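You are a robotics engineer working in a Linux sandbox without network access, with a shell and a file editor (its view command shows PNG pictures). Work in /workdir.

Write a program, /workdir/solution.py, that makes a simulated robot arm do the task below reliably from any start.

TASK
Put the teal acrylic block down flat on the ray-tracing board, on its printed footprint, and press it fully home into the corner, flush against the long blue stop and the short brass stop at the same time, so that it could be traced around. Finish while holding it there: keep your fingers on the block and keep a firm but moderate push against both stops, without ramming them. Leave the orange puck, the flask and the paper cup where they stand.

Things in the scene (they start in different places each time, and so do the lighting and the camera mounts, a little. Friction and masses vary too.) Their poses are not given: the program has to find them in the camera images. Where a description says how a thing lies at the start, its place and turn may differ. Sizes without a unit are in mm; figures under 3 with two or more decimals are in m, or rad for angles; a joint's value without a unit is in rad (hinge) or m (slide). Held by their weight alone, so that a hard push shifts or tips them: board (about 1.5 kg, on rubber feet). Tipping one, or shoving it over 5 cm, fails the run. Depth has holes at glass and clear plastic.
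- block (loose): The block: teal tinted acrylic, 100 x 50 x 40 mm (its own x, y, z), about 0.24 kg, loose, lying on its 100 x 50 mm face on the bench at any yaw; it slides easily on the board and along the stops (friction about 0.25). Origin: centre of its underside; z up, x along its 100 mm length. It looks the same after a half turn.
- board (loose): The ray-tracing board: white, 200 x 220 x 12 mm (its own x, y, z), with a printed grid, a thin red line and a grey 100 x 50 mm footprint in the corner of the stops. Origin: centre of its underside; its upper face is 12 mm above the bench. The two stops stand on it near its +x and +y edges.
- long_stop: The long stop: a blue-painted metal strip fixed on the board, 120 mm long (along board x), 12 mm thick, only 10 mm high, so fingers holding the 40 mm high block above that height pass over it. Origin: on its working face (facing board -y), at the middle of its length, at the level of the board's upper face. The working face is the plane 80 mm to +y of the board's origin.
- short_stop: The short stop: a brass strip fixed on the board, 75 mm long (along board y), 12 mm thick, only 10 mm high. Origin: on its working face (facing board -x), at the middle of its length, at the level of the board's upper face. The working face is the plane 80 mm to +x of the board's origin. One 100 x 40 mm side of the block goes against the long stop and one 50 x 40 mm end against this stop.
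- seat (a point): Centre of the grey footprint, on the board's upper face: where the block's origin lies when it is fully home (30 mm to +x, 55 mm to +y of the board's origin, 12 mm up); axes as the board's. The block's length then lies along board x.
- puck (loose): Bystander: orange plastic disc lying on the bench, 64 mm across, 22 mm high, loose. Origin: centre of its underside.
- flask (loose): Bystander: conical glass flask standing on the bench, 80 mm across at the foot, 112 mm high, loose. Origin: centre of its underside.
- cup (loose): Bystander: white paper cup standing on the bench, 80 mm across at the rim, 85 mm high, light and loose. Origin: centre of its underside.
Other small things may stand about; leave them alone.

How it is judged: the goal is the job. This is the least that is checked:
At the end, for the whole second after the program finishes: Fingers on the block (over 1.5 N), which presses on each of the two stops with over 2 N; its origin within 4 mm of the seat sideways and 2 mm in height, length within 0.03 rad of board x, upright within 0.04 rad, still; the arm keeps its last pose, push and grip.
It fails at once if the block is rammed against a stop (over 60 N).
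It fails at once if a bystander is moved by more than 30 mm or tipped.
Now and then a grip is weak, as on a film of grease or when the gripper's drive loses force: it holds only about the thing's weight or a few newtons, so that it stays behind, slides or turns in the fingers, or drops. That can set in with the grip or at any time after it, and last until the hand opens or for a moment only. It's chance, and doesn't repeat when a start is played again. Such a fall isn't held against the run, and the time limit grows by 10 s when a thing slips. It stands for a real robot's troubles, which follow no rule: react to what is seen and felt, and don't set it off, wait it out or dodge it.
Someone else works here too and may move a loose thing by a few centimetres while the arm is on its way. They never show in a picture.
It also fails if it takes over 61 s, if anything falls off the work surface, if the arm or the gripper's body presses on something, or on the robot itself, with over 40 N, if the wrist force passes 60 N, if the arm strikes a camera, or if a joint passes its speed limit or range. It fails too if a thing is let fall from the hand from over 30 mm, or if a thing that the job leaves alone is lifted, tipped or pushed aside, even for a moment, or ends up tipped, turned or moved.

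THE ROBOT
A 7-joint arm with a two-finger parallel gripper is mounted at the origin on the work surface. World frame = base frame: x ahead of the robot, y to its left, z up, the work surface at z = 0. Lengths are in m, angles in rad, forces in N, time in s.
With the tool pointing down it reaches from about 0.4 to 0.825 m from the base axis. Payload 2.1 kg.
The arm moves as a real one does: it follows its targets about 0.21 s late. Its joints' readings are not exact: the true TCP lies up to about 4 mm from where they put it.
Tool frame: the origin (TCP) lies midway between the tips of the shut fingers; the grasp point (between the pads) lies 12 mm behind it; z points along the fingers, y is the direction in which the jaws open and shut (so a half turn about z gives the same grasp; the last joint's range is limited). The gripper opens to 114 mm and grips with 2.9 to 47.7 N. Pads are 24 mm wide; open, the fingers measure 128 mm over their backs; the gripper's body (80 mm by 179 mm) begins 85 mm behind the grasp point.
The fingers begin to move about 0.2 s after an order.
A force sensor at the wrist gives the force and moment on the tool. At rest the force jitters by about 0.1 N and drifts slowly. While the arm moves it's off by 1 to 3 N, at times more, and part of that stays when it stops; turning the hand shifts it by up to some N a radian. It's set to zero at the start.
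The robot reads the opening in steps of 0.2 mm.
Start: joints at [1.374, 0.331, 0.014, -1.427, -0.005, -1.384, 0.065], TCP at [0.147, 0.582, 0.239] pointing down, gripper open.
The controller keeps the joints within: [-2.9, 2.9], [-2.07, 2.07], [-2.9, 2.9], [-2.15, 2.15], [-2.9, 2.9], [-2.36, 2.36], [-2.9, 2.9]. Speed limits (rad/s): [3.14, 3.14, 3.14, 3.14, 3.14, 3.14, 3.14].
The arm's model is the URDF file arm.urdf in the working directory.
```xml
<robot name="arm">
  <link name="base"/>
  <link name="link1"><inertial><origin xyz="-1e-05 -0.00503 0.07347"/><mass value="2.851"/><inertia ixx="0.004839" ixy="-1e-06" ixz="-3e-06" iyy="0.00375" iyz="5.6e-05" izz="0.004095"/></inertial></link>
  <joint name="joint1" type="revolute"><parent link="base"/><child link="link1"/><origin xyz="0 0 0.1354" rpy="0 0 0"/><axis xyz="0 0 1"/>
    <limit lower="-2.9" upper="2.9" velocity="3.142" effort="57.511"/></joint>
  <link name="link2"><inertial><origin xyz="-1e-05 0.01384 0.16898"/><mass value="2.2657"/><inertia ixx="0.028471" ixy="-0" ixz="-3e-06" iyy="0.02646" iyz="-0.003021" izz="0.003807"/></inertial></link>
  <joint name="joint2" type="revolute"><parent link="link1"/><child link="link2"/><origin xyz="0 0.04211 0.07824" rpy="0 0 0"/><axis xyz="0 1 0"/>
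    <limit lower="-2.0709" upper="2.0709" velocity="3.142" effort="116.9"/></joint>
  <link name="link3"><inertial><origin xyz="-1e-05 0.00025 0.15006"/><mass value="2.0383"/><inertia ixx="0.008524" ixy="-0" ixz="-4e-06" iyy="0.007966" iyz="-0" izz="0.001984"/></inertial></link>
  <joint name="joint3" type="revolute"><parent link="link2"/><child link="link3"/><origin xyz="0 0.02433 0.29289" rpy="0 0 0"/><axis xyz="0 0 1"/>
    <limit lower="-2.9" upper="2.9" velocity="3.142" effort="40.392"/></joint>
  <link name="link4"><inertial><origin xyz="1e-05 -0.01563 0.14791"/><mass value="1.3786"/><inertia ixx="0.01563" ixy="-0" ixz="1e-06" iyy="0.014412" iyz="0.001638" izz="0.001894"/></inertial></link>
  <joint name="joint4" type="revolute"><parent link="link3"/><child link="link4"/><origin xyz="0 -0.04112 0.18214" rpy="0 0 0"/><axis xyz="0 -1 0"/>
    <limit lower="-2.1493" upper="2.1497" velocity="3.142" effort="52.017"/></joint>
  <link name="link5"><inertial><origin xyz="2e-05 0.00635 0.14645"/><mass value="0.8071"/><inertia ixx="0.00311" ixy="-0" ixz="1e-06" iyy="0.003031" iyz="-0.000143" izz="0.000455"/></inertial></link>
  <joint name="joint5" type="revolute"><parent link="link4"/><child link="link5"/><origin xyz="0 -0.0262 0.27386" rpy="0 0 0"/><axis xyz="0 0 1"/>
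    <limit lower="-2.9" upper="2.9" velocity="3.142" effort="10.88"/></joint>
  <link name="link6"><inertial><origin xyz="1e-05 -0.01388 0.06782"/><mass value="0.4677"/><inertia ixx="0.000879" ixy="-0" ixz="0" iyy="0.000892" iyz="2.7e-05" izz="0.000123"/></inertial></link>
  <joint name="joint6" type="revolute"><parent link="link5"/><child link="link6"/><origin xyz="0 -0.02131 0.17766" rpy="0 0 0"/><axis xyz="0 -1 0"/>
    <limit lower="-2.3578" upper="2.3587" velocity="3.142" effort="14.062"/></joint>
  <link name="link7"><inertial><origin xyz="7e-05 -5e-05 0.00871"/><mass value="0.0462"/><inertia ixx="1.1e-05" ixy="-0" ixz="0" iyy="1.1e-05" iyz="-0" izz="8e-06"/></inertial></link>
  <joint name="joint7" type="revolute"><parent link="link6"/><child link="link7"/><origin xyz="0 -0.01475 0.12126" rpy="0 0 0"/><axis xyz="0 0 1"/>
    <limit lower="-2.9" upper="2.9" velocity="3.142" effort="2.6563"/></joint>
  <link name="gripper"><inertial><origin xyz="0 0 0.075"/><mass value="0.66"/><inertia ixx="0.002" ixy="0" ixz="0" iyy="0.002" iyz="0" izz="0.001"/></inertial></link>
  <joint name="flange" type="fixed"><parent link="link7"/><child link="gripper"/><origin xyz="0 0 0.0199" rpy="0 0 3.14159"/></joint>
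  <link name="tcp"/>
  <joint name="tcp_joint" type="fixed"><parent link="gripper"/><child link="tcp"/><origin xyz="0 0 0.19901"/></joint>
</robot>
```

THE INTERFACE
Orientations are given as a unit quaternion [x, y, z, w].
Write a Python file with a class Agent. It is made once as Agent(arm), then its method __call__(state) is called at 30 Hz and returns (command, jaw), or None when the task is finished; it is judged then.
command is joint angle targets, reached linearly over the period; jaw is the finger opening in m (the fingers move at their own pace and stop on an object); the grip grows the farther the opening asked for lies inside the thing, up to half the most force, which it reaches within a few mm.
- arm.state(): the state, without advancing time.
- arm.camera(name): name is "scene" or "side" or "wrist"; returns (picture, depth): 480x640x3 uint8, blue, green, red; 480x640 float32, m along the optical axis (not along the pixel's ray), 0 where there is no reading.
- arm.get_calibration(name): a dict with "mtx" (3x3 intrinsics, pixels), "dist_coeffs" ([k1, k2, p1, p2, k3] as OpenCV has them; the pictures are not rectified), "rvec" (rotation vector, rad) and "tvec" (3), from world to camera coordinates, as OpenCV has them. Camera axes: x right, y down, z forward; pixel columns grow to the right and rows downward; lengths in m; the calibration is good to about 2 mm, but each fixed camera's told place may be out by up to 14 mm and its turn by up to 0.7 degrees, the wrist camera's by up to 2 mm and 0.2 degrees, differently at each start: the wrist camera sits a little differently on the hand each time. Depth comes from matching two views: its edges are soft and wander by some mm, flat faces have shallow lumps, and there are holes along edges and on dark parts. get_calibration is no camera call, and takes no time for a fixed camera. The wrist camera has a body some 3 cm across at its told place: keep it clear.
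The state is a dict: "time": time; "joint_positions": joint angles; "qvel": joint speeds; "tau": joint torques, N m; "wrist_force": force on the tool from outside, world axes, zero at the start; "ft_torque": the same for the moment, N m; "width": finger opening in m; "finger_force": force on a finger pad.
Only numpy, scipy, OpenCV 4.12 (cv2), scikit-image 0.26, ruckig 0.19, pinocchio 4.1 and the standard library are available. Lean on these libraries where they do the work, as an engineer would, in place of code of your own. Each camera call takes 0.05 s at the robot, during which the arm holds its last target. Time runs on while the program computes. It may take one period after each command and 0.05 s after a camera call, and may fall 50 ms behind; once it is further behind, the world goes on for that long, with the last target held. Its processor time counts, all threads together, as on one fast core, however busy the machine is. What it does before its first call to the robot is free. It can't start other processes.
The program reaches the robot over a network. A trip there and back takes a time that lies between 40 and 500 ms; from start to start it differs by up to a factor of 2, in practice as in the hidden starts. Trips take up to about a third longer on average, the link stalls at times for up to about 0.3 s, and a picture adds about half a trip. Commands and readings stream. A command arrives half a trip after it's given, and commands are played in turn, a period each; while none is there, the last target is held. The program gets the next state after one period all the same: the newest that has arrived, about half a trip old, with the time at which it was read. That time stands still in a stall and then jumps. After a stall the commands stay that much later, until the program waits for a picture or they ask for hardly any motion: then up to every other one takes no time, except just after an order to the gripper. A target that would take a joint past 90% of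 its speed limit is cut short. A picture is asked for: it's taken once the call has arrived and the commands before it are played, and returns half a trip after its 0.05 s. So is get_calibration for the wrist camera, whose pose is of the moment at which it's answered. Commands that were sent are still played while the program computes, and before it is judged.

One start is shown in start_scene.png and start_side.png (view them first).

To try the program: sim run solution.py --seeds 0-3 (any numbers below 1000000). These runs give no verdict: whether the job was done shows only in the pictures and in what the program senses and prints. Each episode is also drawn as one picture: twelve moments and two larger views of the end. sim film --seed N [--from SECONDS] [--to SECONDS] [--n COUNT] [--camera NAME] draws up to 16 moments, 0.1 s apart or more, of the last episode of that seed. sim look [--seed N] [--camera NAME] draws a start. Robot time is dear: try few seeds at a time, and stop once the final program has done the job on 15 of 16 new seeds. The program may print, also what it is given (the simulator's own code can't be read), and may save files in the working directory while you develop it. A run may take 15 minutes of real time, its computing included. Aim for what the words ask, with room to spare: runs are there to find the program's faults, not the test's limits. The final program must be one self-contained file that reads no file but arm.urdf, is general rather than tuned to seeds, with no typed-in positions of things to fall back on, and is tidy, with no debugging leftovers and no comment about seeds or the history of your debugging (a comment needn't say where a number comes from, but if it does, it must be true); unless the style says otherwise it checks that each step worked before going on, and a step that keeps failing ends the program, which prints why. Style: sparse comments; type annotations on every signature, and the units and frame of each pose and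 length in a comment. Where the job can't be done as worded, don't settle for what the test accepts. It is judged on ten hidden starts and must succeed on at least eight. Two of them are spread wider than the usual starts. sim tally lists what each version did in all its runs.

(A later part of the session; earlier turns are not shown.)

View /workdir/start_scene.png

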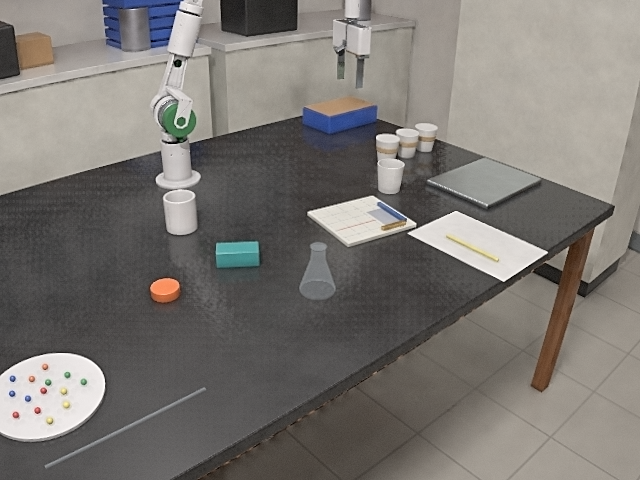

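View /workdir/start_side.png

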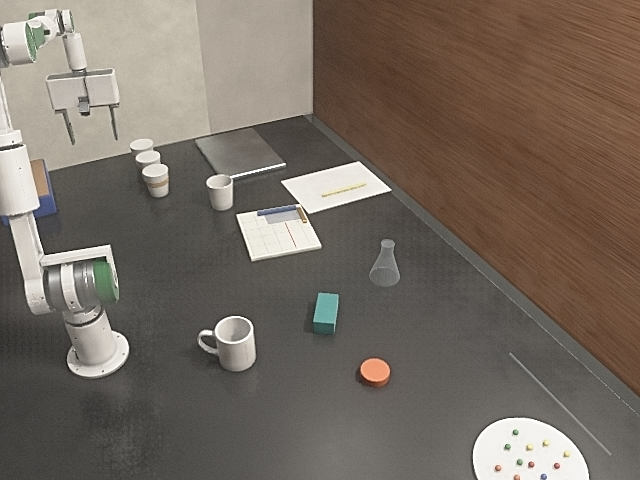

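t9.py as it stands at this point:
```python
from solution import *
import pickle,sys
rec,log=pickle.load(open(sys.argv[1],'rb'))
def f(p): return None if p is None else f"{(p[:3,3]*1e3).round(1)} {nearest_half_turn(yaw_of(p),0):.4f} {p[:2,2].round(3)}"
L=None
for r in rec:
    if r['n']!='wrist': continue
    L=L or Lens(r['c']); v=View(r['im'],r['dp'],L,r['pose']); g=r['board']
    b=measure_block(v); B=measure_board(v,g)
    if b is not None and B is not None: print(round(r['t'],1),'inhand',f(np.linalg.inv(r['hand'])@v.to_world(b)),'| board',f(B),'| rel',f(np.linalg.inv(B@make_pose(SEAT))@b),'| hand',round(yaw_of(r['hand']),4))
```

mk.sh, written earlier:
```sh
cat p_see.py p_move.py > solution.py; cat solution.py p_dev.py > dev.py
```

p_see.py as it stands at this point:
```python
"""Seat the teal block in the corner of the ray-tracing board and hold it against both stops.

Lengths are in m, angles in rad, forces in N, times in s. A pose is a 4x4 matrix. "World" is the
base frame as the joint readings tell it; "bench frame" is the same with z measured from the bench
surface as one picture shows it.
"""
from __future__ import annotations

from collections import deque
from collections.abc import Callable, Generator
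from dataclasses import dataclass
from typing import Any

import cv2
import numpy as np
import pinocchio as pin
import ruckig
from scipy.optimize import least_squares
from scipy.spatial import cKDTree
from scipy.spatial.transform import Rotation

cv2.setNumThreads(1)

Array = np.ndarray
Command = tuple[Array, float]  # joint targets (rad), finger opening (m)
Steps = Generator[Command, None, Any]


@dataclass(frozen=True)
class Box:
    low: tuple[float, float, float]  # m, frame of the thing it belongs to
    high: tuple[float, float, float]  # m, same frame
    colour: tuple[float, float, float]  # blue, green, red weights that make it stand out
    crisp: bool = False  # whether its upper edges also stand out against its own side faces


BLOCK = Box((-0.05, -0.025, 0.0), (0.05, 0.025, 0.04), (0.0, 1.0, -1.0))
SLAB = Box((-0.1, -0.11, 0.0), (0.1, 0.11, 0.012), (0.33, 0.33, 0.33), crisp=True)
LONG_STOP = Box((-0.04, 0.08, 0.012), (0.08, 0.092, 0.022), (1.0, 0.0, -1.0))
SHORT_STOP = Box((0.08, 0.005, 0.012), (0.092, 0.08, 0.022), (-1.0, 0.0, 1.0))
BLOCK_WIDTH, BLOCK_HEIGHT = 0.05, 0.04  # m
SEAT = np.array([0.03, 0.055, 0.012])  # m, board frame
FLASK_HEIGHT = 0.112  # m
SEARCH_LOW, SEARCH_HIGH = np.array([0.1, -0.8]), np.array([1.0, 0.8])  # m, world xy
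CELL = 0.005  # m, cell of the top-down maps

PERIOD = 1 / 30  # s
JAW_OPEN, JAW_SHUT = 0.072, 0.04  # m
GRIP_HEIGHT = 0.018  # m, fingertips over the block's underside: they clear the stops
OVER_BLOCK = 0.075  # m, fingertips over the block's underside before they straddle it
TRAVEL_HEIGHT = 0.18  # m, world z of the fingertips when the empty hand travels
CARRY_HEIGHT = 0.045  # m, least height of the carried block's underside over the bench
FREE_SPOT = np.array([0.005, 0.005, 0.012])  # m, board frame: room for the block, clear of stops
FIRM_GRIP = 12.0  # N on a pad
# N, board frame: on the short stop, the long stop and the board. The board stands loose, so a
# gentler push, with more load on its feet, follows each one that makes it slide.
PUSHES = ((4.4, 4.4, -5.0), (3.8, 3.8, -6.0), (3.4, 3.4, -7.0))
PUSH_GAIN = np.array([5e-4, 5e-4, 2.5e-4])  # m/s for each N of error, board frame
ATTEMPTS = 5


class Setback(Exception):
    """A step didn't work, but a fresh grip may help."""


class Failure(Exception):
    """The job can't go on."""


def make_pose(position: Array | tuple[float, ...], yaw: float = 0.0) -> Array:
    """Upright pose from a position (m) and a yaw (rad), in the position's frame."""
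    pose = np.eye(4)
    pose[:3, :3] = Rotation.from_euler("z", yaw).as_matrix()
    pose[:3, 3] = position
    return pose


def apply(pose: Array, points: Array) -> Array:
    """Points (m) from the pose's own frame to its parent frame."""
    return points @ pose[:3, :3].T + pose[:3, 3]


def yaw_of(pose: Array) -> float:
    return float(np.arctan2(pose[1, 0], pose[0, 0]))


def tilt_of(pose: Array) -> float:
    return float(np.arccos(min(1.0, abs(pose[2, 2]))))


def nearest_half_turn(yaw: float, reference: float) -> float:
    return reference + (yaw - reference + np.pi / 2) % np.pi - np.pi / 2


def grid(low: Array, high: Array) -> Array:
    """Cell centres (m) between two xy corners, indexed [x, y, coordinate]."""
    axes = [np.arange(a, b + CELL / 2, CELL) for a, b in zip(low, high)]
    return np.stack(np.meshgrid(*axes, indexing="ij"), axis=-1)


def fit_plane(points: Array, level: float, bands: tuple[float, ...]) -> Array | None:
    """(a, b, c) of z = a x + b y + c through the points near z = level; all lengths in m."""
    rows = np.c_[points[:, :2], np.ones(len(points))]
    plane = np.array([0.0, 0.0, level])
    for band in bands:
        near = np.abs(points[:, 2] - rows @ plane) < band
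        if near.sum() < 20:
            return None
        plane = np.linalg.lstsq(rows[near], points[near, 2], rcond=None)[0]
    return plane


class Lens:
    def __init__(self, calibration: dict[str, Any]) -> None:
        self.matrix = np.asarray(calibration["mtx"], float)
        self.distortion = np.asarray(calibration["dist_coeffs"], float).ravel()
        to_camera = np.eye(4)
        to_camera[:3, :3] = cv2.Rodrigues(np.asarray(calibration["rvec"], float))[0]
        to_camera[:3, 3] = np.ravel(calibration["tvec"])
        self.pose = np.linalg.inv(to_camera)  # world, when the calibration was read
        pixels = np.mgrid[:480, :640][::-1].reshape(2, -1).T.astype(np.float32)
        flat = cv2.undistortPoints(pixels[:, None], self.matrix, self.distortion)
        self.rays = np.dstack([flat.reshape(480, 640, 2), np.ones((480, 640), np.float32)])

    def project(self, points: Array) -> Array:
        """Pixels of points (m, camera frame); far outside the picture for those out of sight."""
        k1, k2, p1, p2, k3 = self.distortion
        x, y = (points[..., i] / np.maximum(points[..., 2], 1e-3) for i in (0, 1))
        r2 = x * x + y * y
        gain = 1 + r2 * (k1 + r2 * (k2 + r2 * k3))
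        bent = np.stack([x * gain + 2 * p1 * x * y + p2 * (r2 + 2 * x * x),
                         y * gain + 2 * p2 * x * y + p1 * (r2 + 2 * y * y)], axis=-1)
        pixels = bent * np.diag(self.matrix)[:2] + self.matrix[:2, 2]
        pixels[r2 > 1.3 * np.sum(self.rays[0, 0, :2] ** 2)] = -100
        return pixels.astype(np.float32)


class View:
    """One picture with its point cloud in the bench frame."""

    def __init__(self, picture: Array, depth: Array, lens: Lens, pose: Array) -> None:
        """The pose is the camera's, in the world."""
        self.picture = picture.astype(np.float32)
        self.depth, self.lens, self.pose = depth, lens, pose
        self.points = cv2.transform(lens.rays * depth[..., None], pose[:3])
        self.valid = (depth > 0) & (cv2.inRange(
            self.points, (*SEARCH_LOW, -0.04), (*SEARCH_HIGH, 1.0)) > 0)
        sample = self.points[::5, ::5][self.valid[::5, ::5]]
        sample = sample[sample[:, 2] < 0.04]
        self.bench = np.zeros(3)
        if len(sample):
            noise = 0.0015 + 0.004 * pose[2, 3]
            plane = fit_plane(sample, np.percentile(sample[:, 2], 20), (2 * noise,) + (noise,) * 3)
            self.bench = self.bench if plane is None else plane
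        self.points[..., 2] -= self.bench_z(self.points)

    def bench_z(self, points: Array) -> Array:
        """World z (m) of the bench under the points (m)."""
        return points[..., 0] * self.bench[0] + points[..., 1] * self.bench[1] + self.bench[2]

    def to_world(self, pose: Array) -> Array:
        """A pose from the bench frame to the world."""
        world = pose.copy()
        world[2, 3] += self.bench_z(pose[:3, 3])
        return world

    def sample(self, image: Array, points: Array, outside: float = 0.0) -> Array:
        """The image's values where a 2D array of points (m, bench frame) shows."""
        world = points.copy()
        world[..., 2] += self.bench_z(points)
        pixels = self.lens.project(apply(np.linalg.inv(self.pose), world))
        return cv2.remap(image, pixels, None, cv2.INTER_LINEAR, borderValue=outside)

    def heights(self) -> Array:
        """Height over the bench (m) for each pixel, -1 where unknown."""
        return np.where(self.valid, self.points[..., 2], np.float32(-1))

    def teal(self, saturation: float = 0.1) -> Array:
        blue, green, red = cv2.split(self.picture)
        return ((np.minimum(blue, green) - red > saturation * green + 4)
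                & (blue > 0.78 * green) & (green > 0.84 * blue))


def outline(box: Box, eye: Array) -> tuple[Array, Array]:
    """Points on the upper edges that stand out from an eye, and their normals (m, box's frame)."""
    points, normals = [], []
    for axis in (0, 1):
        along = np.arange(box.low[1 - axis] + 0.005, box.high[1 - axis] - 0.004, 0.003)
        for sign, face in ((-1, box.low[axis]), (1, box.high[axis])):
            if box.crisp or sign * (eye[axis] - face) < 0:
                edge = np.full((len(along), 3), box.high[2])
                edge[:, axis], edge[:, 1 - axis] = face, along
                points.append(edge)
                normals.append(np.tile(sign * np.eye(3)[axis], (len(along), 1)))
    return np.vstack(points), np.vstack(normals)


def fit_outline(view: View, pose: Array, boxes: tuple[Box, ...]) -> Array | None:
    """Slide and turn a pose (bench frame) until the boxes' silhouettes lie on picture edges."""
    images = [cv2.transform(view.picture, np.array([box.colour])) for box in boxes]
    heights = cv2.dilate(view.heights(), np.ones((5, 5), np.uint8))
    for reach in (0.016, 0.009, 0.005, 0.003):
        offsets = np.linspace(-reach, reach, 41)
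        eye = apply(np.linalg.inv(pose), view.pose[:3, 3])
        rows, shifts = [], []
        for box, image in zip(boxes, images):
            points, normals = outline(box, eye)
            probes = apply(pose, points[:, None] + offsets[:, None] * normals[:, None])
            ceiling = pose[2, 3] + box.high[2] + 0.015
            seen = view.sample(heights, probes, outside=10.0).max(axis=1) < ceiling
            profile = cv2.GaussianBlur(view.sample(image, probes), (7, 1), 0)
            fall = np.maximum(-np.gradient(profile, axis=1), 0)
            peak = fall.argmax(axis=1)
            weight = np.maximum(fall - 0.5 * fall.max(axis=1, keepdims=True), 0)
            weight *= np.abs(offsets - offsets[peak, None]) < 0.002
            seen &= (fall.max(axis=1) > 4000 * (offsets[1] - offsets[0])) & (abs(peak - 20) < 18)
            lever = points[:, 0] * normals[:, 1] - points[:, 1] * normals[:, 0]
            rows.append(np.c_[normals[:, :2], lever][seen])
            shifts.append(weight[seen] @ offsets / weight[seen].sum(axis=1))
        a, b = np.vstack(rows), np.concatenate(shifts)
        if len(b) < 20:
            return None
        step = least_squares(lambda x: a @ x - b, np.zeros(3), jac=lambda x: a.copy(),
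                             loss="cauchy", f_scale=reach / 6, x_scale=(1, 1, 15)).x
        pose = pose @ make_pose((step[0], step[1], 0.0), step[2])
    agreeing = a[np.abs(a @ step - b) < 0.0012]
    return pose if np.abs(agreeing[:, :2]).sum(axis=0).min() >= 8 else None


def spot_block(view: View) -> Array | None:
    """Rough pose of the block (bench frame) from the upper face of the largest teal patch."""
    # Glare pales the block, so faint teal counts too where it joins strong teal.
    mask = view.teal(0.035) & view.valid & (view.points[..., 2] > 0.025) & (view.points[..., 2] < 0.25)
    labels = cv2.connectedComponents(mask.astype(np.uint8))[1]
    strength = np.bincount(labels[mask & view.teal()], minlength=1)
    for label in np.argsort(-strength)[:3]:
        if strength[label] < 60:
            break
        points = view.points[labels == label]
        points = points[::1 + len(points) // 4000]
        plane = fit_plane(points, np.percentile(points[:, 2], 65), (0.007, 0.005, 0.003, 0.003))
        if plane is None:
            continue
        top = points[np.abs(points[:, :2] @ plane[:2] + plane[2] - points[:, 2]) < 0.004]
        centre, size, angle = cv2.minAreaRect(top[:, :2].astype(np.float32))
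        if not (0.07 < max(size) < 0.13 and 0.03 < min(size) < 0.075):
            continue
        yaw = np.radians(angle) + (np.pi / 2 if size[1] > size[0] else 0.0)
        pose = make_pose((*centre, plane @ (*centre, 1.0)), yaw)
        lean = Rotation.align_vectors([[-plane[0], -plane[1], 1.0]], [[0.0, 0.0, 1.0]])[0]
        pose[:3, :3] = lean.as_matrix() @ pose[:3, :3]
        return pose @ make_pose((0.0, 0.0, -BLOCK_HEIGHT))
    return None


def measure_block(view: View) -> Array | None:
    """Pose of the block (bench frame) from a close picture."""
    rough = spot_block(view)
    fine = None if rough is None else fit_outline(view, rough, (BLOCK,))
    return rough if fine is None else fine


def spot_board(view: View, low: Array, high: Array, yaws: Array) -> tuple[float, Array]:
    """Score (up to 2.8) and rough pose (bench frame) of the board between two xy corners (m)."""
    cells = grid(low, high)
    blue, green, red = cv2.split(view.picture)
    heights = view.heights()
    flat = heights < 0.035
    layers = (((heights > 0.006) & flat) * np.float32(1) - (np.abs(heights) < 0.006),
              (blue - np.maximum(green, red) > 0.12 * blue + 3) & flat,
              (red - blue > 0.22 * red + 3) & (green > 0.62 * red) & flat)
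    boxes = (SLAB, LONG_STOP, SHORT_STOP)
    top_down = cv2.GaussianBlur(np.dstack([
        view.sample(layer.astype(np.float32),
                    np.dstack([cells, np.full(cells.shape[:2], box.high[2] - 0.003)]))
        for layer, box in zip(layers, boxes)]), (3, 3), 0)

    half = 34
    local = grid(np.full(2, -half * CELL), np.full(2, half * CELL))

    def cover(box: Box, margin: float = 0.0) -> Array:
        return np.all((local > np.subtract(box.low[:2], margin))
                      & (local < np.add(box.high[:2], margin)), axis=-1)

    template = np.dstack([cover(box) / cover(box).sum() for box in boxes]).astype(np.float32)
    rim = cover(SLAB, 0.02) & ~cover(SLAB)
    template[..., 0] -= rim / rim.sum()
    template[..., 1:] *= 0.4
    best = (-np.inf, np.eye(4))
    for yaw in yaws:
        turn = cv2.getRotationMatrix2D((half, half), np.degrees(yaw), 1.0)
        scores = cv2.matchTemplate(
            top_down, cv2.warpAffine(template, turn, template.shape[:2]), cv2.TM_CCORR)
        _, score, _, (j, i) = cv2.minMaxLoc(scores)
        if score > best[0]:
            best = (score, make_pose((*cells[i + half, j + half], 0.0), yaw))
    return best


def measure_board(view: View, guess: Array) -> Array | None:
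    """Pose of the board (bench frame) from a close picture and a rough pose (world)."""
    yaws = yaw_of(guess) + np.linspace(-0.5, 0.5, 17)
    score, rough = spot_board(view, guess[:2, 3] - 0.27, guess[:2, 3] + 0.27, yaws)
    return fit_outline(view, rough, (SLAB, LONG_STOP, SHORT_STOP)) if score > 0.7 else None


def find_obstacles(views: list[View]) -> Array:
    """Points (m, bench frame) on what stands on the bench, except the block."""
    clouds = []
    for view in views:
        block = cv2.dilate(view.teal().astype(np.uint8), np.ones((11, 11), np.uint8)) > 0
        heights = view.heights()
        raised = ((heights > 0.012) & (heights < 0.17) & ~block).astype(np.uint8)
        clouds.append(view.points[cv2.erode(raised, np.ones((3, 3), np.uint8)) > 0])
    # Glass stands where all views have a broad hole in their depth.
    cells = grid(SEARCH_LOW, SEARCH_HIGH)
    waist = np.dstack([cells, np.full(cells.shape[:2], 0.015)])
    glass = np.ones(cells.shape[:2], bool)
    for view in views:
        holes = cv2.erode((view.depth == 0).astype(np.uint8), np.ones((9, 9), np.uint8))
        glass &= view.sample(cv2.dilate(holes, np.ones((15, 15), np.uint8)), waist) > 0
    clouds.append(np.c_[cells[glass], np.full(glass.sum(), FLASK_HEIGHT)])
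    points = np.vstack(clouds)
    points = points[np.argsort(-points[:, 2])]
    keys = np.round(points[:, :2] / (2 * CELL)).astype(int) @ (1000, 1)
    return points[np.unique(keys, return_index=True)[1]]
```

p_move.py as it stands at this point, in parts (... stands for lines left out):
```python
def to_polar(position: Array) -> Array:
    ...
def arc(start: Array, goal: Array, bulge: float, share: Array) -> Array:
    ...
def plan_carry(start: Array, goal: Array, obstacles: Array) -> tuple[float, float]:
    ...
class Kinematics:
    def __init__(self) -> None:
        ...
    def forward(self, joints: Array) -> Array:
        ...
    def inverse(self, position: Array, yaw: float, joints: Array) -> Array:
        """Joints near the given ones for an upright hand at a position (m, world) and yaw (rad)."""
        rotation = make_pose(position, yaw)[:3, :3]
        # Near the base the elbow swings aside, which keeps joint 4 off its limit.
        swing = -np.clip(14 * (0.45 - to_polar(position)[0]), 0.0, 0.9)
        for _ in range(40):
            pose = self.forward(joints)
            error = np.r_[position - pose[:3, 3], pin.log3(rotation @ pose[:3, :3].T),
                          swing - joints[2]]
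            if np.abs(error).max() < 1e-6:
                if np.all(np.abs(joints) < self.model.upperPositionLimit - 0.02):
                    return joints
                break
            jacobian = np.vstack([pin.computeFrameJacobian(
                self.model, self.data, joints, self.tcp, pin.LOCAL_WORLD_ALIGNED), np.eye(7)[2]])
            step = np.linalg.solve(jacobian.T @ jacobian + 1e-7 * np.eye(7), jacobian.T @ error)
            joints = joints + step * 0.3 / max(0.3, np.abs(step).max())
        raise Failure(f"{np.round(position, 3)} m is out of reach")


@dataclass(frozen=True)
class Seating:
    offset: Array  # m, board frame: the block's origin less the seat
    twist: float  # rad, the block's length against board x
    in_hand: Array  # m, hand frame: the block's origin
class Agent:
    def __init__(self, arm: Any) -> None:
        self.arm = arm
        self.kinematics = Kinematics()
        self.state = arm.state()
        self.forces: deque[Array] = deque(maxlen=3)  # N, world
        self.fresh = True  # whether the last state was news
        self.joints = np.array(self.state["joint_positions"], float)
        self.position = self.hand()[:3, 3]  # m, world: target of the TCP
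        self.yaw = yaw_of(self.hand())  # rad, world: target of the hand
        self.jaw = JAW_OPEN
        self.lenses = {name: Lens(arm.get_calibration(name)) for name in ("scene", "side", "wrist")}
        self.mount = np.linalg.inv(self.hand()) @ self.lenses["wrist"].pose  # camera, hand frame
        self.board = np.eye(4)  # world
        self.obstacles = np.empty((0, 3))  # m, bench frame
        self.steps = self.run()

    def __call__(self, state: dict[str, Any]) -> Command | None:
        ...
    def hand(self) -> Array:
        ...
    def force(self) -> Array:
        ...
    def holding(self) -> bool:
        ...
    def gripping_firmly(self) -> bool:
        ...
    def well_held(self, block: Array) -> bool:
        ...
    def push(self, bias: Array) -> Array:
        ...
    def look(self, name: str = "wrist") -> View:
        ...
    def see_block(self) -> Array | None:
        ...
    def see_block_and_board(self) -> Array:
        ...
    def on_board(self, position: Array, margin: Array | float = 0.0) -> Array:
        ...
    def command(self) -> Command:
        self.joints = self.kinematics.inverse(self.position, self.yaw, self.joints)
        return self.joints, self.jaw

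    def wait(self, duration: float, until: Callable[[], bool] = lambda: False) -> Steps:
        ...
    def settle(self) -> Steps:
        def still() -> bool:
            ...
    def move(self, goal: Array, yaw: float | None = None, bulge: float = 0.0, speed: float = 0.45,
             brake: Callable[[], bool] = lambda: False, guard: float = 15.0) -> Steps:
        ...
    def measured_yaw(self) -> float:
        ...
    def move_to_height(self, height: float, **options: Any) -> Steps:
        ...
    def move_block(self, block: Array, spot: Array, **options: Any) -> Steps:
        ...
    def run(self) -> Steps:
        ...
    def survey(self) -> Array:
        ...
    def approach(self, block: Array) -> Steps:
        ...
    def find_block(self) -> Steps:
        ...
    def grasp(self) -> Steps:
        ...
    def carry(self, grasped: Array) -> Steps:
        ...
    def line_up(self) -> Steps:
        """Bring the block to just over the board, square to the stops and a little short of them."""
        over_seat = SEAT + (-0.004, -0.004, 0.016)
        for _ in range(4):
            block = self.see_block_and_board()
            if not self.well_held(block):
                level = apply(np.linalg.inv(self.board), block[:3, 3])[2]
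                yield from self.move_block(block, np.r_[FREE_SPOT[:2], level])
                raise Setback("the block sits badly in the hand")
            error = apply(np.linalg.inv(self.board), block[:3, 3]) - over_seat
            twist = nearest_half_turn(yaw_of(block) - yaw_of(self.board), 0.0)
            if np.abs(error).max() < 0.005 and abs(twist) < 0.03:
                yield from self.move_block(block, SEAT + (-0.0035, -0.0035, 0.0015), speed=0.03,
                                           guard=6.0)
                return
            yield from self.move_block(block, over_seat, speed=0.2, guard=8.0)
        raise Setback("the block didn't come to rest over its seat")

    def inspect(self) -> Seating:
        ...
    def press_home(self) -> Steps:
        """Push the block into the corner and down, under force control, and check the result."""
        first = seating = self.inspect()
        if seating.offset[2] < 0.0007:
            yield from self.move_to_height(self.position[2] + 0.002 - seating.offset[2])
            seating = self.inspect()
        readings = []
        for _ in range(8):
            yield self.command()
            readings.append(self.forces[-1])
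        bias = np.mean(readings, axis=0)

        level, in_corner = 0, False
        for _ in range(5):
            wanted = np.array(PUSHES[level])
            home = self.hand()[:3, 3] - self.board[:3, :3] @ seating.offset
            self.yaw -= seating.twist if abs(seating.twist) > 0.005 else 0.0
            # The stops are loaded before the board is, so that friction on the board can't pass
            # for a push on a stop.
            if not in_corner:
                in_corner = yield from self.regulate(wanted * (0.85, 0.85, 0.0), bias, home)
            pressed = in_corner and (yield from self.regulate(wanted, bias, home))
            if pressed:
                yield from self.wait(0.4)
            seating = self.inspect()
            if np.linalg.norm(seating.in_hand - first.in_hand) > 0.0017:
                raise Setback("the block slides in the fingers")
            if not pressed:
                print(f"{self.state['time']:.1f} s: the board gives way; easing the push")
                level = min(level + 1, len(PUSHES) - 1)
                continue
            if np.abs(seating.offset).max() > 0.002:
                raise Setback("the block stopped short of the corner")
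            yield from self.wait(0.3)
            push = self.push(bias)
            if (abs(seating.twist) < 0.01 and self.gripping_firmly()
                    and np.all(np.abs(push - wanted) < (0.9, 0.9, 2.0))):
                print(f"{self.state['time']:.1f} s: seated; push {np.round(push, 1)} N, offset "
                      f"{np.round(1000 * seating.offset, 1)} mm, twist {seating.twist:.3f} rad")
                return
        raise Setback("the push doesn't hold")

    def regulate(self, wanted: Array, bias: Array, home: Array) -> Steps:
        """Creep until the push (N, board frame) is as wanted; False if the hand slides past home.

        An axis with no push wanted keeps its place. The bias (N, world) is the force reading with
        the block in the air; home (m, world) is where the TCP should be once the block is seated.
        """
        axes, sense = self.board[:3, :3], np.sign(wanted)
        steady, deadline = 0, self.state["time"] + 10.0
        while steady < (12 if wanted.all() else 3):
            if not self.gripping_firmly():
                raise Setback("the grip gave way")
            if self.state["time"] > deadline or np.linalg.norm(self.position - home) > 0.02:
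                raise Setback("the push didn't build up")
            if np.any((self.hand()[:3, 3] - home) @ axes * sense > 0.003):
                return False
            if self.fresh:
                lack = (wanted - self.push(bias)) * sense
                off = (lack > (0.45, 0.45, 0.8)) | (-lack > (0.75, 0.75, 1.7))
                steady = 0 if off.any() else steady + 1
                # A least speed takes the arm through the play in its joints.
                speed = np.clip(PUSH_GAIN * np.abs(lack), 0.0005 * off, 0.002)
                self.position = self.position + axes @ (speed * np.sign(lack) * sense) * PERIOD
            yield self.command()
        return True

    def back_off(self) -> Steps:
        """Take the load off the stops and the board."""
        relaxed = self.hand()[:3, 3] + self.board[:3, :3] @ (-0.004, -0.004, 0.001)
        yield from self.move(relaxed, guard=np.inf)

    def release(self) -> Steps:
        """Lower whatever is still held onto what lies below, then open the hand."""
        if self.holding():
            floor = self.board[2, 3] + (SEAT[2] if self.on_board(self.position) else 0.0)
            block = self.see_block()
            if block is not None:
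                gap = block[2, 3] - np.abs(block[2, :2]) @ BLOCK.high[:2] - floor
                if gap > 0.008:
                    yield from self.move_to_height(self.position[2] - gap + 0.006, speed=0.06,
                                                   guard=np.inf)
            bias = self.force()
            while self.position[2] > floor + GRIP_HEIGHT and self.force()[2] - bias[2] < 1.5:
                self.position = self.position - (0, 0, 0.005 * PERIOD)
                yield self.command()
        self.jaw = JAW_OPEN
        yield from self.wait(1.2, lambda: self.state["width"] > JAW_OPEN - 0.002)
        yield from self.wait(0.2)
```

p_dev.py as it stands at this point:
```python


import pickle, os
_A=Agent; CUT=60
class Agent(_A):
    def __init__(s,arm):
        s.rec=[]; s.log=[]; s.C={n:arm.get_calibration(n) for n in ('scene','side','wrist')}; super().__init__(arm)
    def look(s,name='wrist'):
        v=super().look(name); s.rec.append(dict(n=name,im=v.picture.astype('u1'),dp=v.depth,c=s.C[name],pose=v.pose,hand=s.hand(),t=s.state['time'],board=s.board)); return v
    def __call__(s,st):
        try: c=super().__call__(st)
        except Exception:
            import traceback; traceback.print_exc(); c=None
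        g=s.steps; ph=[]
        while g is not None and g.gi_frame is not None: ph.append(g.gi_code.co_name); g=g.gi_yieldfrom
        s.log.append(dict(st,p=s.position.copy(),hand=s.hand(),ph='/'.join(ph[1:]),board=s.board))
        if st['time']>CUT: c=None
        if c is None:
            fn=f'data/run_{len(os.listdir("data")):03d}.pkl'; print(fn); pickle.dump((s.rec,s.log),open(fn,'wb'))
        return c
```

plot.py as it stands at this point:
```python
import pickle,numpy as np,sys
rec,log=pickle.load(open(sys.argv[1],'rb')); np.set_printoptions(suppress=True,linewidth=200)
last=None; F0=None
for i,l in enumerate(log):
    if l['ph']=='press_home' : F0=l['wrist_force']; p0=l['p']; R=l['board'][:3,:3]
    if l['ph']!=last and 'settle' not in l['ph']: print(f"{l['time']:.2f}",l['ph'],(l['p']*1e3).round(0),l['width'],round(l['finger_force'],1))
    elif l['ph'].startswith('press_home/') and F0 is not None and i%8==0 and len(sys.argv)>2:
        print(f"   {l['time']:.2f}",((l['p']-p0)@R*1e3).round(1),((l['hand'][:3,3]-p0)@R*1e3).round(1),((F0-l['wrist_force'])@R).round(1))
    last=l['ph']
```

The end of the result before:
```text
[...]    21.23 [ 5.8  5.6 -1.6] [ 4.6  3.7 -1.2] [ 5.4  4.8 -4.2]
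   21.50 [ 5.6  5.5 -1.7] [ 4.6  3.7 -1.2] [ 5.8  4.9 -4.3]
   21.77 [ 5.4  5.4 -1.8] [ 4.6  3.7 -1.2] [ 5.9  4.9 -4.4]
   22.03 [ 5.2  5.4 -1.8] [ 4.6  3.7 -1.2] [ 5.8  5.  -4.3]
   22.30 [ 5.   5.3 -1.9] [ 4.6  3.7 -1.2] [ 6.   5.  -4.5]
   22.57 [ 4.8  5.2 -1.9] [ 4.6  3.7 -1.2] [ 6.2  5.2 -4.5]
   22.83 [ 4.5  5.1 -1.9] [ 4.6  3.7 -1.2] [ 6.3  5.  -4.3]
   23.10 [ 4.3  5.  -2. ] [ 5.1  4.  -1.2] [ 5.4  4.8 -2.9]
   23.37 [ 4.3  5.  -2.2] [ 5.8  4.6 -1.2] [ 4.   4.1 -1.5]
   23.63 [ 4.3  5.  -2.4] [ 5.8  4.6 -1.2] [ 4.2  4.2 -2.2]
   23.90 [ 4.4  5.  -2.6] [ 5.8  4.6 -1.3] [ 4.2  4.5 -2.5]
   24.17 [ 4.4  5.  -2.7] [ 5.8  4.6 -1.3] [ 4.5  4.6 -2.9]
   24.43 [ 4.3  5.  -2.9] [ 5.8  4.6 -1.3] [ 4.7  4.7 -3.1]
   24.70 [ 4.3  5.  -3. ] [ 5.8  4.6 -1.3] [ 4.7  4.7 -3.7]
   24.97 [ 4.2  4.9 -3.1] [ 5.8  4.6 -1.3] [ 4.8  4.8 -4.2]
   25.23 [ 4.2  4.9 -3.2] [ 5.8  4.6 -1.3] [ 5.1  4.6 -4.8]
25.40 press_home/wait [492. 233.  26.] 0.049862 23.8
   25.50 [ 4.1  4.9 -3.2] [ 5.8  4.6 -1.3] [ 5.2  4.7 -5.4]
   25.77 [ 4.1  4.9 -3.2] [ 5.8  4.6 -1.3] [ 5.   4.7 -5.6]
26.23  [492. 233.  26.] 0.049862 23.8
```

```bash
cd /workdir; python3 - <<'E'
s=open('p_see.py').read()
s=s.replace("PUSH_GAIN = np.array([5e-4, 5e-4, 2.5e-4])  # m/s for each N of error, board frame\n","JOINT_STIFFNESS = np.array([770.0, 1300.0, 550.0, 730.0, 250.0, 360.0, 60.0])  # N m/rad, roughly\n")
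open('p_see.py','w').write(s)
s=open('p_move.py').read()
s=s.replace('''        raise Failure(f"{np.round(position, 3)} m is out of reach")
''','''        raise Failure(f"{np.round(position, 3)} m is out of reach")

    def deflection(self, joints: Array, force: Array) -> Array:
        """Joint target offsets (rad) that make the blocked TCP exert a force (N, world)."""
        jacobian = pin.computeFrameJacobian(
            self.model, self.data, joints, self.tcp, pin.LOCAL_WORLD_ALIGNED)
        return force @ jacobian[:3] / JOINT_STIFFNESS
''')
s=s.replace("        return self.joints, self.jaw\n","        return self.joints + self.kinematics.deflection(self.joints, self.preload), self.jaw\n")
s=s.replace("        self.jaw = JAW_OPEN\n        self.lenses","        self.preload = np.zeros(3)  # N, world: force asked for on top of the target\n        self.jaw = JAW_OPEN\n        self.lenses")
s=s.replace("SEAT + (-0.0035, -0.0035, 0.0015)","SEAT + (-0.004, -0.004, 0.0015)")
s=s.replace("level, in_corner = 0, False","level = 0")
old=s[s.index("            # The stops are loaded before"):s.index("            if pressed:")]
s=s.replace(old,"            pressed = yield from self.regulate(wanted, bias, home)\n")
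s=s.replace("if np.abs(seating.offset).max() > 0.002:","if np.any(np.abs(seating.offset) > (0.003, 0.003, 0.0015)):")
old=s[s.index('    def regulate('):s.index('    def back_off(')]
s=s.replace(old,'''    def regulate(self, wanted: Array, bias: Array, home: Array) -> Steps:
        """Build up the wanted push (N, board frame); False if the hand slides past home instead.

        The bias (N, world) is the force reading with the block in the air; home (m, world) is
        where the TCP should be once the block is seated. The stops are loaded before the board
        is, so that friction on the board can't pass for a push on a stop.
        """
        axes, sense = self.board[:3, :3], np.sign(wanted)
        touching, lowering = np.zeros(2, bool), False
        steady, deadline = 0, self.state["time"] + 14.0
        while steady < 12:
            if not self.gripping_firmly():
                raise Setback("the grip gave way")
            if self.state["time"] > deadline or np.linalg.norm(self.preload) > 25.0:
                raise Setback("the push didn't build up")
            if np.any((self.hand()[:3, 3] - home) @ axes * sense > (0.004, 0.004, 0.002)):
                return False
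            if self.fresh:
                push = self.push(bias)
                lack = (wanted - push) * sense
                off = (lack > (0.4, 0.4, 0.8)) | (-lack > (0.6, 0.6, 1.5))
                steady = 0 if off.any() else steady + 1
                touching |= push[:2] > 1.5
                lowering |= bool(np.all(lack[:2] < 1.0))
                # Outside the band a least rate takes the arm through the play in its joints.
                drive = np.sign(lack) * np.maximum(np.abs(lack), off * (1.2, 1.2, 2.0))
                velocity = np.r_[0.0018 * ~touching, -0.00025 * drive[2] * lowering]  # m/s
                self.position = self.position + axes @ velocity * PERIOD
                self.preload = self.preload + axes[:, :2] @ (0.9 * drive[:2] * touching) * PERIOD
            yield self.command()
        return True

''')
s=s.replace('''        relaxed = self.hand()''','''        self.preload = np.zeros(3)
        relaxed = self.hand()''')
open('p_move.py','w').write(s)
E
sed -i "s/board=s.board))\$/board=s.board,pre=s.preload))/" p_dev.py; sed -i "s/((F0-l\['wrist_force'\])@R).round(1))/((F0-l['wrist_force'])@R).round(1),(l.get('pre',np.zeros(3))@R).round(1))/" plot.py
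sh mk.sh; python3 t9.py data/run_009.pkl; sim run dev.py --seeds 6-9; for i in 13 14 15 16; do python3 plot.py data/run_0$i.pkl 1 | sed -n '/regulate/,$p' | awk 'NR%2'; done
```

```text
4.2 inhand [ -17.2   -0.5 -181.6] -0.0526 [ 0.001 -0.   ] | board [470.4 161.1   0. ] 0.2222 [0. 0.] | rel [   9.9 -314.6  -12.2] 0.5854 [0.001 0.   ] | hand 0.8601
11.3 inhand [  0.3  -1.4 -17.9] 0.0106 [ 0.001 -0.005] | board [470.4 159.1   0. ] 0.2208 [0. 0.] | rel [-28.6 -24.8  34.8] -0.0712 [ 0.001 -0.005] | hand 0.1391
13.3 inhand [  0.6  -1.3 -17.9] 0.0097 [ 0.001 -0.004] | board [470.8 160.4   0. ] 0.2204 [0. 0.] | rel [-4.4 -4.5 16.1] 0.0110 [ 0.001 -0.005] | hand 0.2217
14.5 inhand [  0.6  -1.4 -17.9] 0.0095 [ 0.001 -0.005] | board [470.6 160.7   0. ] 0.2200 [0. 0.] | rel [-3.3 -4.1  2.2] 0.0096 [ 0.001 -0.005] | hand 0.22
25.4 inhand [  0.6  -1.5 -17.9] 0.0078 [ 0.    -0.003] | board [470.7 160.6   0. ] 0.2211 [0. 0.] | rel [ 1.7 -1.2  0.4] 0.0070 [0.006 0.001] | hand 0.2203
seed 6: ran (27.07 s, 0.94 s of it while the program computed)
  peaks (forces smoothed over 0.04 s; joint_speed as a share of its limit): {'wrist_N': 7.76, 'joint_speed': 0.23}
  printed:
    25.7 s: seated; push [ 4.8  4.5 -5.2] N, offset [ 0.7 -0.   0.1] mm, twist 0.001 rad
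    data/run_013.pkl
seed 7: ran (27.11 s, 1.02 s of it while the program computed)
  peaks (forces smoothed over 0.04 s; joint_speed as a share of its limit): {'wrist_N': 7.94, 'joint_speed': 0.24}
  printed:
    25.8 s: seated; push [ 4.6  4.6 -5.3] N, offset [0.4 0.8 0.2] mm, twist -0.001 rad
    data/run_014.pkl
seed 8: ran (29.76 s, 0.97 s of it while the program computed)
  peaks (forces smoothed over 0.04 s; joint_speed as a share of its limit): {'wrist_N': 7.77, 'joint_speed': 0.24}; upsets: ['block was moved 16 mm at 3.9 s']
  printed:
    28.4 s: seated; push [ 4.7  4.7 -5.2] N, offset [ 1.1 -0.4  0. ] mm, twist 0.001 rad
    data/run_015.pkl
seed 9: ran (47.42 s, 1.18 s of it while the program computed)
  peaks (forces smoothed over 0.04 s; joint_speed as a share of its limit): {'wrist_N': 7.6, 'joint_speed': 0.43}; upsets: ['block was moved 22 mm at 3.5 s']
  printed:
    28.1 s: the push didn't build up
    46.1 s: seated; push [ 4.7  4.5 -4.6] N, offset [ 1.8 -1.2  0.3] mm, twist -0.001 rad
    data/run_016.pkl
seed 6 drawn, picture: /workdir/pics/film_32_6.png
seed 7 drawn, picture: /workdir/pics/film_32_7.png
seed 8 drawn, picture: /workdir/pics/film_32_8.png
seed 9 drawn, picture: /workdir/pics/film_32_9.png
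4 run
14.65 press_home/regulate [486. 228.  30.] 0.049862 23.8
   15.02 [0.7 0.7 0. ] [-0.1 -0.1 -0.3] [-0.  -0.  -0.3] [0. 0. 0.]
   15.55 [1.7 1.7 0. ] [ 0.5  0.4 -0.5] [-0.2  0.2  0.2] [0. 0. 0.]
   16.08 [2.6 2.6 0. ] [ 2.3  1.7 -0. ] [-0.2  0.1 -0.1] [0. 0. 0.]
   16.62 [3.6 3.6 0. ] [ 3.1  3.2 -0. ] [-0.3  0.4  0.2] [0. 0. 0.]
   17.05 [4.4 4.4 0. ] [ 3.8  3.9 -0. ] [-0.2  0.5  0.1] [0. 0. 0.]
   17.68 [5.3 5.3 0. ] [ 4.1  4.2 -0. ] [0.  0.3 0.5] [0. 0. 0.]
   18.22 [6.2 6.2 0. ] [ 5.1  4.3 -0.3] [ 1.   1.6 -0.3] [-0.   0.1  0. ]
   18.75 [ 6.4  6.2 -0.1] [ 5.2  4.3 -0.5] [ 3.5  4.1 -0.8] [0.7 0.7 0. ]
   19.28 [ 6.4  6.2 -0.6] [ 5.2  4.3 -0.6] [ 4.1  4.3 -1.6] [1.  0.8 0. ]
   19.82 [ 6.4  6.2 -1. ] [ 5.2  4.3 -0.9] [ 4.4  4.6 -1.8] [1.1 0.7 0. ]
   20.35 [ 6.4  6.2 -1.3] [ 5.2  4.3 -1.1] [ 4.8  4.5 -2.8] [1.  0.7 0. ]
   20.88 [ 6.4  6.2 -1.6] [ 5.2  4.3 -1.2] [ 5.   4.7 -3.4] [0.6 0.5 0. ]
   21.42 [ 6.4  6.2 -1.8] [ 5.2  4.3 -1.2] [ 5.2  4.7 -4.3] [-0.   0.4  0. ]
   21.95 [ 6.4  6.2 -1.9] [ 5.2  4.3 -1.2] [ 5.1  4.6 -4.8] [-0.6  0.2  0. ]
   22.48 [ 6.4  6.2 -1.9] [ 5.2  4.3 -1.3] [ 5.3  4.7 -5. ] [-1.2  0.1  0. ]
   23.02 [ 6.4  6.2 -1.9] [ 5.2  4.3 -1.3] [ 5.3  4.5 -5.2] [-1.7 -0.1  0. ]
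   23.55 [ 6.4  6.2 -1.9] [ 5.2  4.3 -1.3] [ 5.2  4.8 -5.3] [-2.3 -0.2  0. ]
   24.08 [ 6.4  6.2 -1.9] [ 5.2  4.3 -1.3] [ 5.1  4.7 -5.3] [-2.9 -0.4  0. ]
   24.62 [ 6.4  6.2 -1.8] [ 5.2  4.3 -1.3] [ 4.7  4.4 -5.1] [-3.4 -0.6  0. ]
   25.15 [ 6.4  6.2 -1.8] [ 5.2  4.3 -1.3] [ 4.5  4.5 -5.2] [-3.5 -0.6  0. ]
25.73  [493. 234.  28.] 0.049862 23.8
15.32 press_home/regulate [589. 265.  28.] 0.049862 23.8
   15.65 [0.7 0.7 0. ] [-0.  -0.1 -0.2] [ 0.3  0.1 -0.2] [0. 0. 0.]
   16.18 [1.6 1.6 0. ] [ 0.5  0.2 -0.6] [ 0.4 -0.4 -0.2] [0. 0. 0.]
   16.73 [2.6 2.6 0. ] [ 2.2  1.7 -0. ] [ 0.3 -0.3 -0. ] [0. 0. 0.]
   17.26 [3.5 3.5 0. ] [ 3.2  2.8 -0. ] [0.2 0.  0.1] [0. 0. 0.]
   17.79 [4.5 4.5 0. ] [ 3.9  4.  -0. ] [ 0.5 -0.4  0.2] [0. 0. 0.]
   18.32 [5.5 5.5 0. ] [ 4.3  4.5 -0. ] [ 0.8  0.1 -0.3] [0. 0. 0.]
   18.86 [5.9 6.2 0. ] [ 4.7  4.5 -0.4] [ 3.3  2.  -1.4] [0.6 0.2 0. ]
   19.39 [ 5.9  6.2 -0.3] [ 4.7  4.5 -0.5] [ 4.6  3.8 -1.9] [0.7 0.9 0. ]
   19.93 [ 5.9  6.2 -0.7] [ 4.7  4.6 -0.7] [ 5.1  4.2 -1.7] [0.4 1.1 0. ]
   20.45 [ 5.9  6.2 -1.1] [ 4.7  4.6 -1. ] [ 5.   4.5 -2.1] [0.1 1.2 0. ]
   20.99 [ 5.9  6.2 -1.4] [ 4.7  4.6 -1.1] [ 5.2  4.7 -3.1] [-0.4  1.1  0. ]
   21.52 [ 5.9  6.2 -1.7] [ 4.6  4.6 -1.1] [ 5.3  4.9 -3.9] [-1.   0.9  0. ]
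   22.06 [ 5.9  6.2 -1.9] [ 4.6  4.6 -1.2] [ 5.3  5.  -4.6] [-1.6  0.7  0. ]
   22.59 [ 5.9  6.2 -1.9] [ 4.6  4.6 -1.2] [ 5.4  5.  -4.9] [-2.2  0.2  0. ]
   23.12 [ 5.9  6.2 -1.9] [ 4.6  4.6 -1.2] [ 5.5  5.  -5.2] [-2.8 -0.2  0. ]
   23.66 [ 5.9  6.2 -1.9] [ 4.6  4.6 -1.2] [ 5.5  5.1 -5.3] [-3.3 -0.8  0. ]
   24.19 [ 5.9  6.2 -1.9] [ 4.6  4.6 -1.2] [ 5.   4.8 -5.2] [-3.9 -1.1  0. ]
   24.73 [ 5.9  6.2 -1.8] [ 4.6  4.6 -1.2] [ 4.9  4.7 -5.2] [-4.2 -1.2  0. ]
   24.98 [ 5.9  6.2 -1.8] [ 4.6  4.6 -1.2] [ 4.9  4.7 -5.1] [-4.2 -1.2  0. ]
25.75  [596. 270.  26.] 0.049862 23.8
15.11 press_home/regulate [567. 271.  29.] 0.049862 23.8
   15.57 [0.9 0.9 0. ] [-0.2  0.2 -0.5] [ 0.  -0.2 -0.1] [0. 0. 0.]
   16.11 [1.9 1.9 0. ] [ 1.   1.  -0.3] [ 0.1 -0.1 -0.1] [0. 0. 0.]
   16.64 [2.8 2.8 0. ] [ 2.3  2.4 -0. ] [ 0.2 -0.2 -0.1] [0. 0. 0.]
   17.18 [3.8 3.8 0. ] [ 3.3  3.4 -0. ] [ 0.  -0.2 -0.4] [0. 0. 0.]
   17.60 [4.6 4.6 0. ] [ 3.9  3.8 -0. ] [ 0.5  0.  -0.1] [0. 0. 0.]
   18.24 [5.5 5.5 0. ] [ 4.6  3.7 -0. ] [-0.   0.3 -0.1] [0. 0. 0.]
   18.77 [6.4 6.  0. ] [ 5.2  3.9 -0.2] [ 1.9  2.  -0.8] [0.1 0.6 0. ]
   19.31 [6.4 6.  0. ] [ 5.2  3.9 -0.3] [ 4.5  3.1 -0.5] [0.6 1.4 0. ]
   19.84 [6.4 6.  0. ] [ 5.2  3.9 -0.3] [ 4.6  3.2 -0.4] [0.6 2.  0. ]
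   20.38 [6.4 6.  0. ] [ 5.2  3.9 -0.3] [ 4.5  3.3 -0.3] [0.5 2.5 0. ]
   20.91 [ 6.4  6.  -0.3] [ 5.2  3.9 -0.3] [ 4.5  3.6 -0.1] [0.5 3.1 0. ]
   21.44 [ 6.4  6.  -0.9] [ 5.2  3.9 -0.4] [ 5.1  4.  -1.7] [0.2 3.7 0. ]
   21.98 [ 6.4  6.  -1.3] [ 5.2  3.9 -0.8] [ 5.3  4.3 -1.8] [-0.4  3.7  0. ]
   22.51 [ 6.4  6.  -1.7] [ 5.2  3.9 -1.1] [ 5.1  4.3 -1.9] [-0.9  3.6  0. ]
   23.04 [ 6.4  6.  -2.1] [ 5.2  3.9 -1.3] [ 5.3  4.6 -2.5] [-1.5  3.5  0. ]
   23.57 [ 6.4  6.  -2.4] [ 5.2  3.9 -1.4] [ 5.6  4.5 -3.6] [-2.1  3.4  0. ]
   24.11 [ 6.4  6.  -2.6] [ 5.2  3.9 -1.4] [ 5.8  4.9 -4.5] [-2.7  3.2  0. ]
   24.64 [ 6.4  6.  -2.7] [ 5.2  3.9 -1.4] [ 5.9  4.9 -4.9] [-3.3  3.   0. ]
   25.18 [ 6.4  6.  -2.7] [ 5.2  3.9 -1.4] [ 5.8  4.7 -5.1] [-3.9  2.7  0. ]
   25.71 [ 6.4  6.  -2.7] [ 5.2  3.9 -1.4] [ 5.8  4.8 -5.4] [-4.6  2.5  0. ]
   26.24 [ 6.4  6.  -2.6] [ 5.2  3.9 -1.4] [ 5.7  4.8 -5.3] [-5.2  2.2  0. ]
   26.77 [ 6.4  6.  -2.6] [ 5.2  3.9 -1.4] [ 5.4  4.7 -5.2] [-5.8  2.   0. ]
   27.31 [ 6.4  6.  -2.6] [ 5.2  3.9 -1.4] [ 5.   4.5 -5.2] [-6.3  1.8  0. ]
   27.84 [ 6.4  6.  -2.6] [ 5.2  3.9 -1.4] [ 4.7  4.5 -5.2] [-6.4  1.8  0. ]
28.42  [571. 278.  26.] 0.049862 23.8
14.10 press_home/regulate [484. 217.  30.] 0.049862 23.8
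   14.60 [1. 1. 0.] [-0.2  0.3 -0.5] [-0.2 -0.  -0.1] [0. 0. 0.]
   15.13 [1.9 1.9 0. ] [ 1.1  1.3 -0.3] [-0.2 -0.4 -0.5] [0. 0. 0.]
   15.67 [2.9 2.9 0. ] [ 2.4  2.4 -0. ] [-0.2 -0.2 -0.3] [0. 0. 0.]
   16.20 [3.8 3.8 0. ] [ 3.2  3.1 -0. ] [ 0.1 -0.1 -0.2] [0. 0. 0.]
   16.73 [4.8 4.8 0. ] [4.  3.1 0. ] [ 0.2  0.6 -0.3] [0. 0. 0.]
   17.27 [5.8 5.2 0. ] [5.5 3.2 0.1] [0.5 1.9 0.2] [-0.   0.8  0. ]
   17.80 [6.4 5.2 0. ] [5.7 3.2 0.1] [ 2.1  4.4 -1.7] [0.4 1.8 0. ]
   18.33 [6.4 5.2 0. ] [5.7 3.2 0.1] [ 2.8  5.2 -1.9] [1.2 1.3 0. ]
   18.87 [6.4 5.2 0. ] [5.7 3.2 0.1] [ 2.9  5.2 -1.4] [1.8 0.7 0. ]
   19.40 [6.4 5.2 0. ] [5.7 3.2 0.1] [ 3.1  5.1 -1.2] [2.4 0.1 0. ]
   19.93 [ 6.4  5.2 -0.2] [5.7 3.2 0.1] [ 3.2  4.8 -1.1] [ 3.  -0.2  0. ]
   20.47 [ 6.4  5.2 -0.6] [5.7 3.2 0.1] [ 4.4  4.7 -2.7] [ 3.3 -0.4  0. ]
   21.00 [ 6.4  5.2 -0.9] [ 5.8  3.2 -0.1] [ 4.5  4.7 -3.1] [ 3.2 -0.6  0. ]
   21.53 [ 6.4  5.2 -1.2] [ 5.8  3.2 -0.3] [ 4.7  4.6 -3. ] [ 3.  -0.8  0. ]
   22.07 [ 6.4  5.2 -1.5] [ 5.8  3.2 -0.5] [ 4.6  4.6 -3. ] [ 2.8 -0.9  0. ]
   22.60 [ 6.4  5.2 -1.7] [ 5.8  3.2 -0.8] [ 4.7  4.5 -2.9] [ 2.6 -0.9  0. ]
   23.13 [ 6.4  5.2 -2. ] [ 5.8  3.2 -1. ] [ 5.1  4.8 -3.2] [ 2.2 -1.   0. ]
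   23.67 [ 6.4  5.2 -2.3] [ 5.8  3.2 -1.2] [ 4.8  4.4 -3. ] [ 1.8 -1.1  0. ]
   24.20 [ 6.4  5.2 -2.6] [ 5.8  3.2 -1.4] [ 4.9  4.6 -3.1] [ 1.4 -1.2  0. ]
   24.73 [ 6.4  5.2 -2.8] [ 5.8  3.2 -1.5] [ 4.8  4.6 -3.9] [ 0.9 -1.3  0. ]
   25.27 [ 6.4  5.2 -3. ] [ 5.7  3.2 -1.6] [ 5.2  4.4 -4.7] [ 0.3 -1.4  0. ]
   25.80 [ 6.4  5.2 -3. ] [ 5.7  3.2 -1.6] [ 5.3  4.5 -5. ] [-0.3 -1.5  0. ]
   26.33 [ 6.4  5.2 -2.9] [ 5.7  3.2 -1.6] [ 5.3  4.6 -5.3] [-0.8 -1.6  0. ]
   26.87 [ 6.4  5.2 -2.9] [ 5.7  3.2 -1.6] [ 5.4  4.5 -5.3] [-1.4 -1.6  0. ]
   27.40 [ 6.4  5.2 -2.9] [ 5.7  3.2 -1.6] [ 5.2  4.4 -5.2] [-2.  -1.7  0. ]
   27.93 [ 6.4  5.2 -2.8] [ 5.7  3.2 -1.6] [ 5.   4.3 -5.2] [-2.6 -1.7  0. ]
29.67 release [486. 217.  29.] 0.049862 23.8
30.62 grasp/wait [486. 217.  29.] 0.071997 0.0
32.33 line_up/move_block/move [486. 217.  45.] 0.049862 23.8
34.11 press_home/regulate [485. 217.  32.] 0.049862 23.8
   34.41 [0.6 0.6 0. ] [-0.   0.1 -0.2] [-0.3  0.3 -0. ] [0. 0. 0.]
   34.94 [1.6 1.6 0. ] [-0.4  0.6 -0.8] [-0.3  0.4  0.2] [0. 0. 0.]
   35.48 [2.5 2.5 0. ] [ 2.2  2.  -0. ] [0.3 0.  0.3] [0. 0. 0.]
   36.01 [3.5 3.5 0. ] [3.  2.9 0. ] [ 0.3 -0.1  0.4] [0. 0. 0.]
   36.45 [4.3 4.3 0. ] [ 3.2  3.  -0. ] [0.1 0.9 0.3] [0. 0. 0.]
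   37.08 [5.2 5.  0. ] [4.7 3.1 0. ] [0.4 2.  0. ] [0.  0.2 0. ]
   37.61 [6.1 5.  0. ] [5.6 3.1 0.1] [ 0.7  3.9 -0.1] [0.  1.3 0. ]
   38.14 [6.6 5.  0. ] [ 5.7  3.2 -0. ] [ 1.7  5.7 -1.3] [0.6 1.  0. ]
   38.67 [6.6 5.  0. ] [ 5.7  3.2 -0. ] [ 2.1  5.8 -1. ] [1.7 0.3 0. ]
   39.21 [6.6 5.  0. ] [ 5.8  3.2 -0. ] [ 2.5  5.8 -0.3] [ 2.6 -0.3  0. ]
   39.74 [6.6 5.  0. ] [5.8 3.2 0. ] [ 2.8  5.6 -0.2] [ 3.4 -0.9  0. ]
   40.27 [6.6 5.  0. ] [5.8 3.2 0. ] [3.3 5.1 0.2] [ 4.  -1.5  0. ]
   40.81 [ 6.6  5.  -0.5] [5.8 3.2 0. ] [ 3.7  5.  -0.7] [ 4.6 -1.8  0. ]
   41.34 [ 6.6  5.  -1. ] [ 5.9  3.2 -0.1] [ 4.4  5.2 -2. ] [ 4.7 -2.   0. ]
   41.88 [ 6.6  5.  -1.4] [ 6.1  3.2 -0.4] [ 4.6  4.9 -2. ] [ 4.6 -2.2  0. ]
   42.41 [ 6.6  5.  -1.8] [ 6.2  3.2 -0.7] [ 4.7  4.9 -2.1] [ 4.4 -2.4  0. ]
   42.94 [ 6.6  5.  -2.2] [ 6.3  3.2 -1. ] [ 4.6  4.7 -2. ] [ 4.2 -2.5  0. ]
   43.48 [ 6.6  5.  -2.6] [ 6.4  3.2 -1.3] [ 4.7  4.8 -2.2] [ 4.  -2.6  0. ]
   44.01 [ 6.6  5.  -2.9] [ 6.4  3.2 -1.4] [ 5.   4.8 -3.6] [ 3.6 -2.7  0. ]
   44.54 [ 6.6  5.  -3.1] [ 6.4  3.2 -1.4] [ 5.4  4.9 -4.5] [ 3.  -2.8  0. ]
   45.08 [ 6.6  5.  -3.2] [ 6.7  3.2 -1.5] [ 4.6  4.7 -4.3] [ 2.6 -2.8  0. ]
   45.34 [ 6.6  5.  -3.2] [ 6.7  3.2 -1.5] [ 4.6  4.7 -4.6] [ 2.6 -2.8  0. ]
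46.08  [490. 224.  28.] 0.049862 23.9
```

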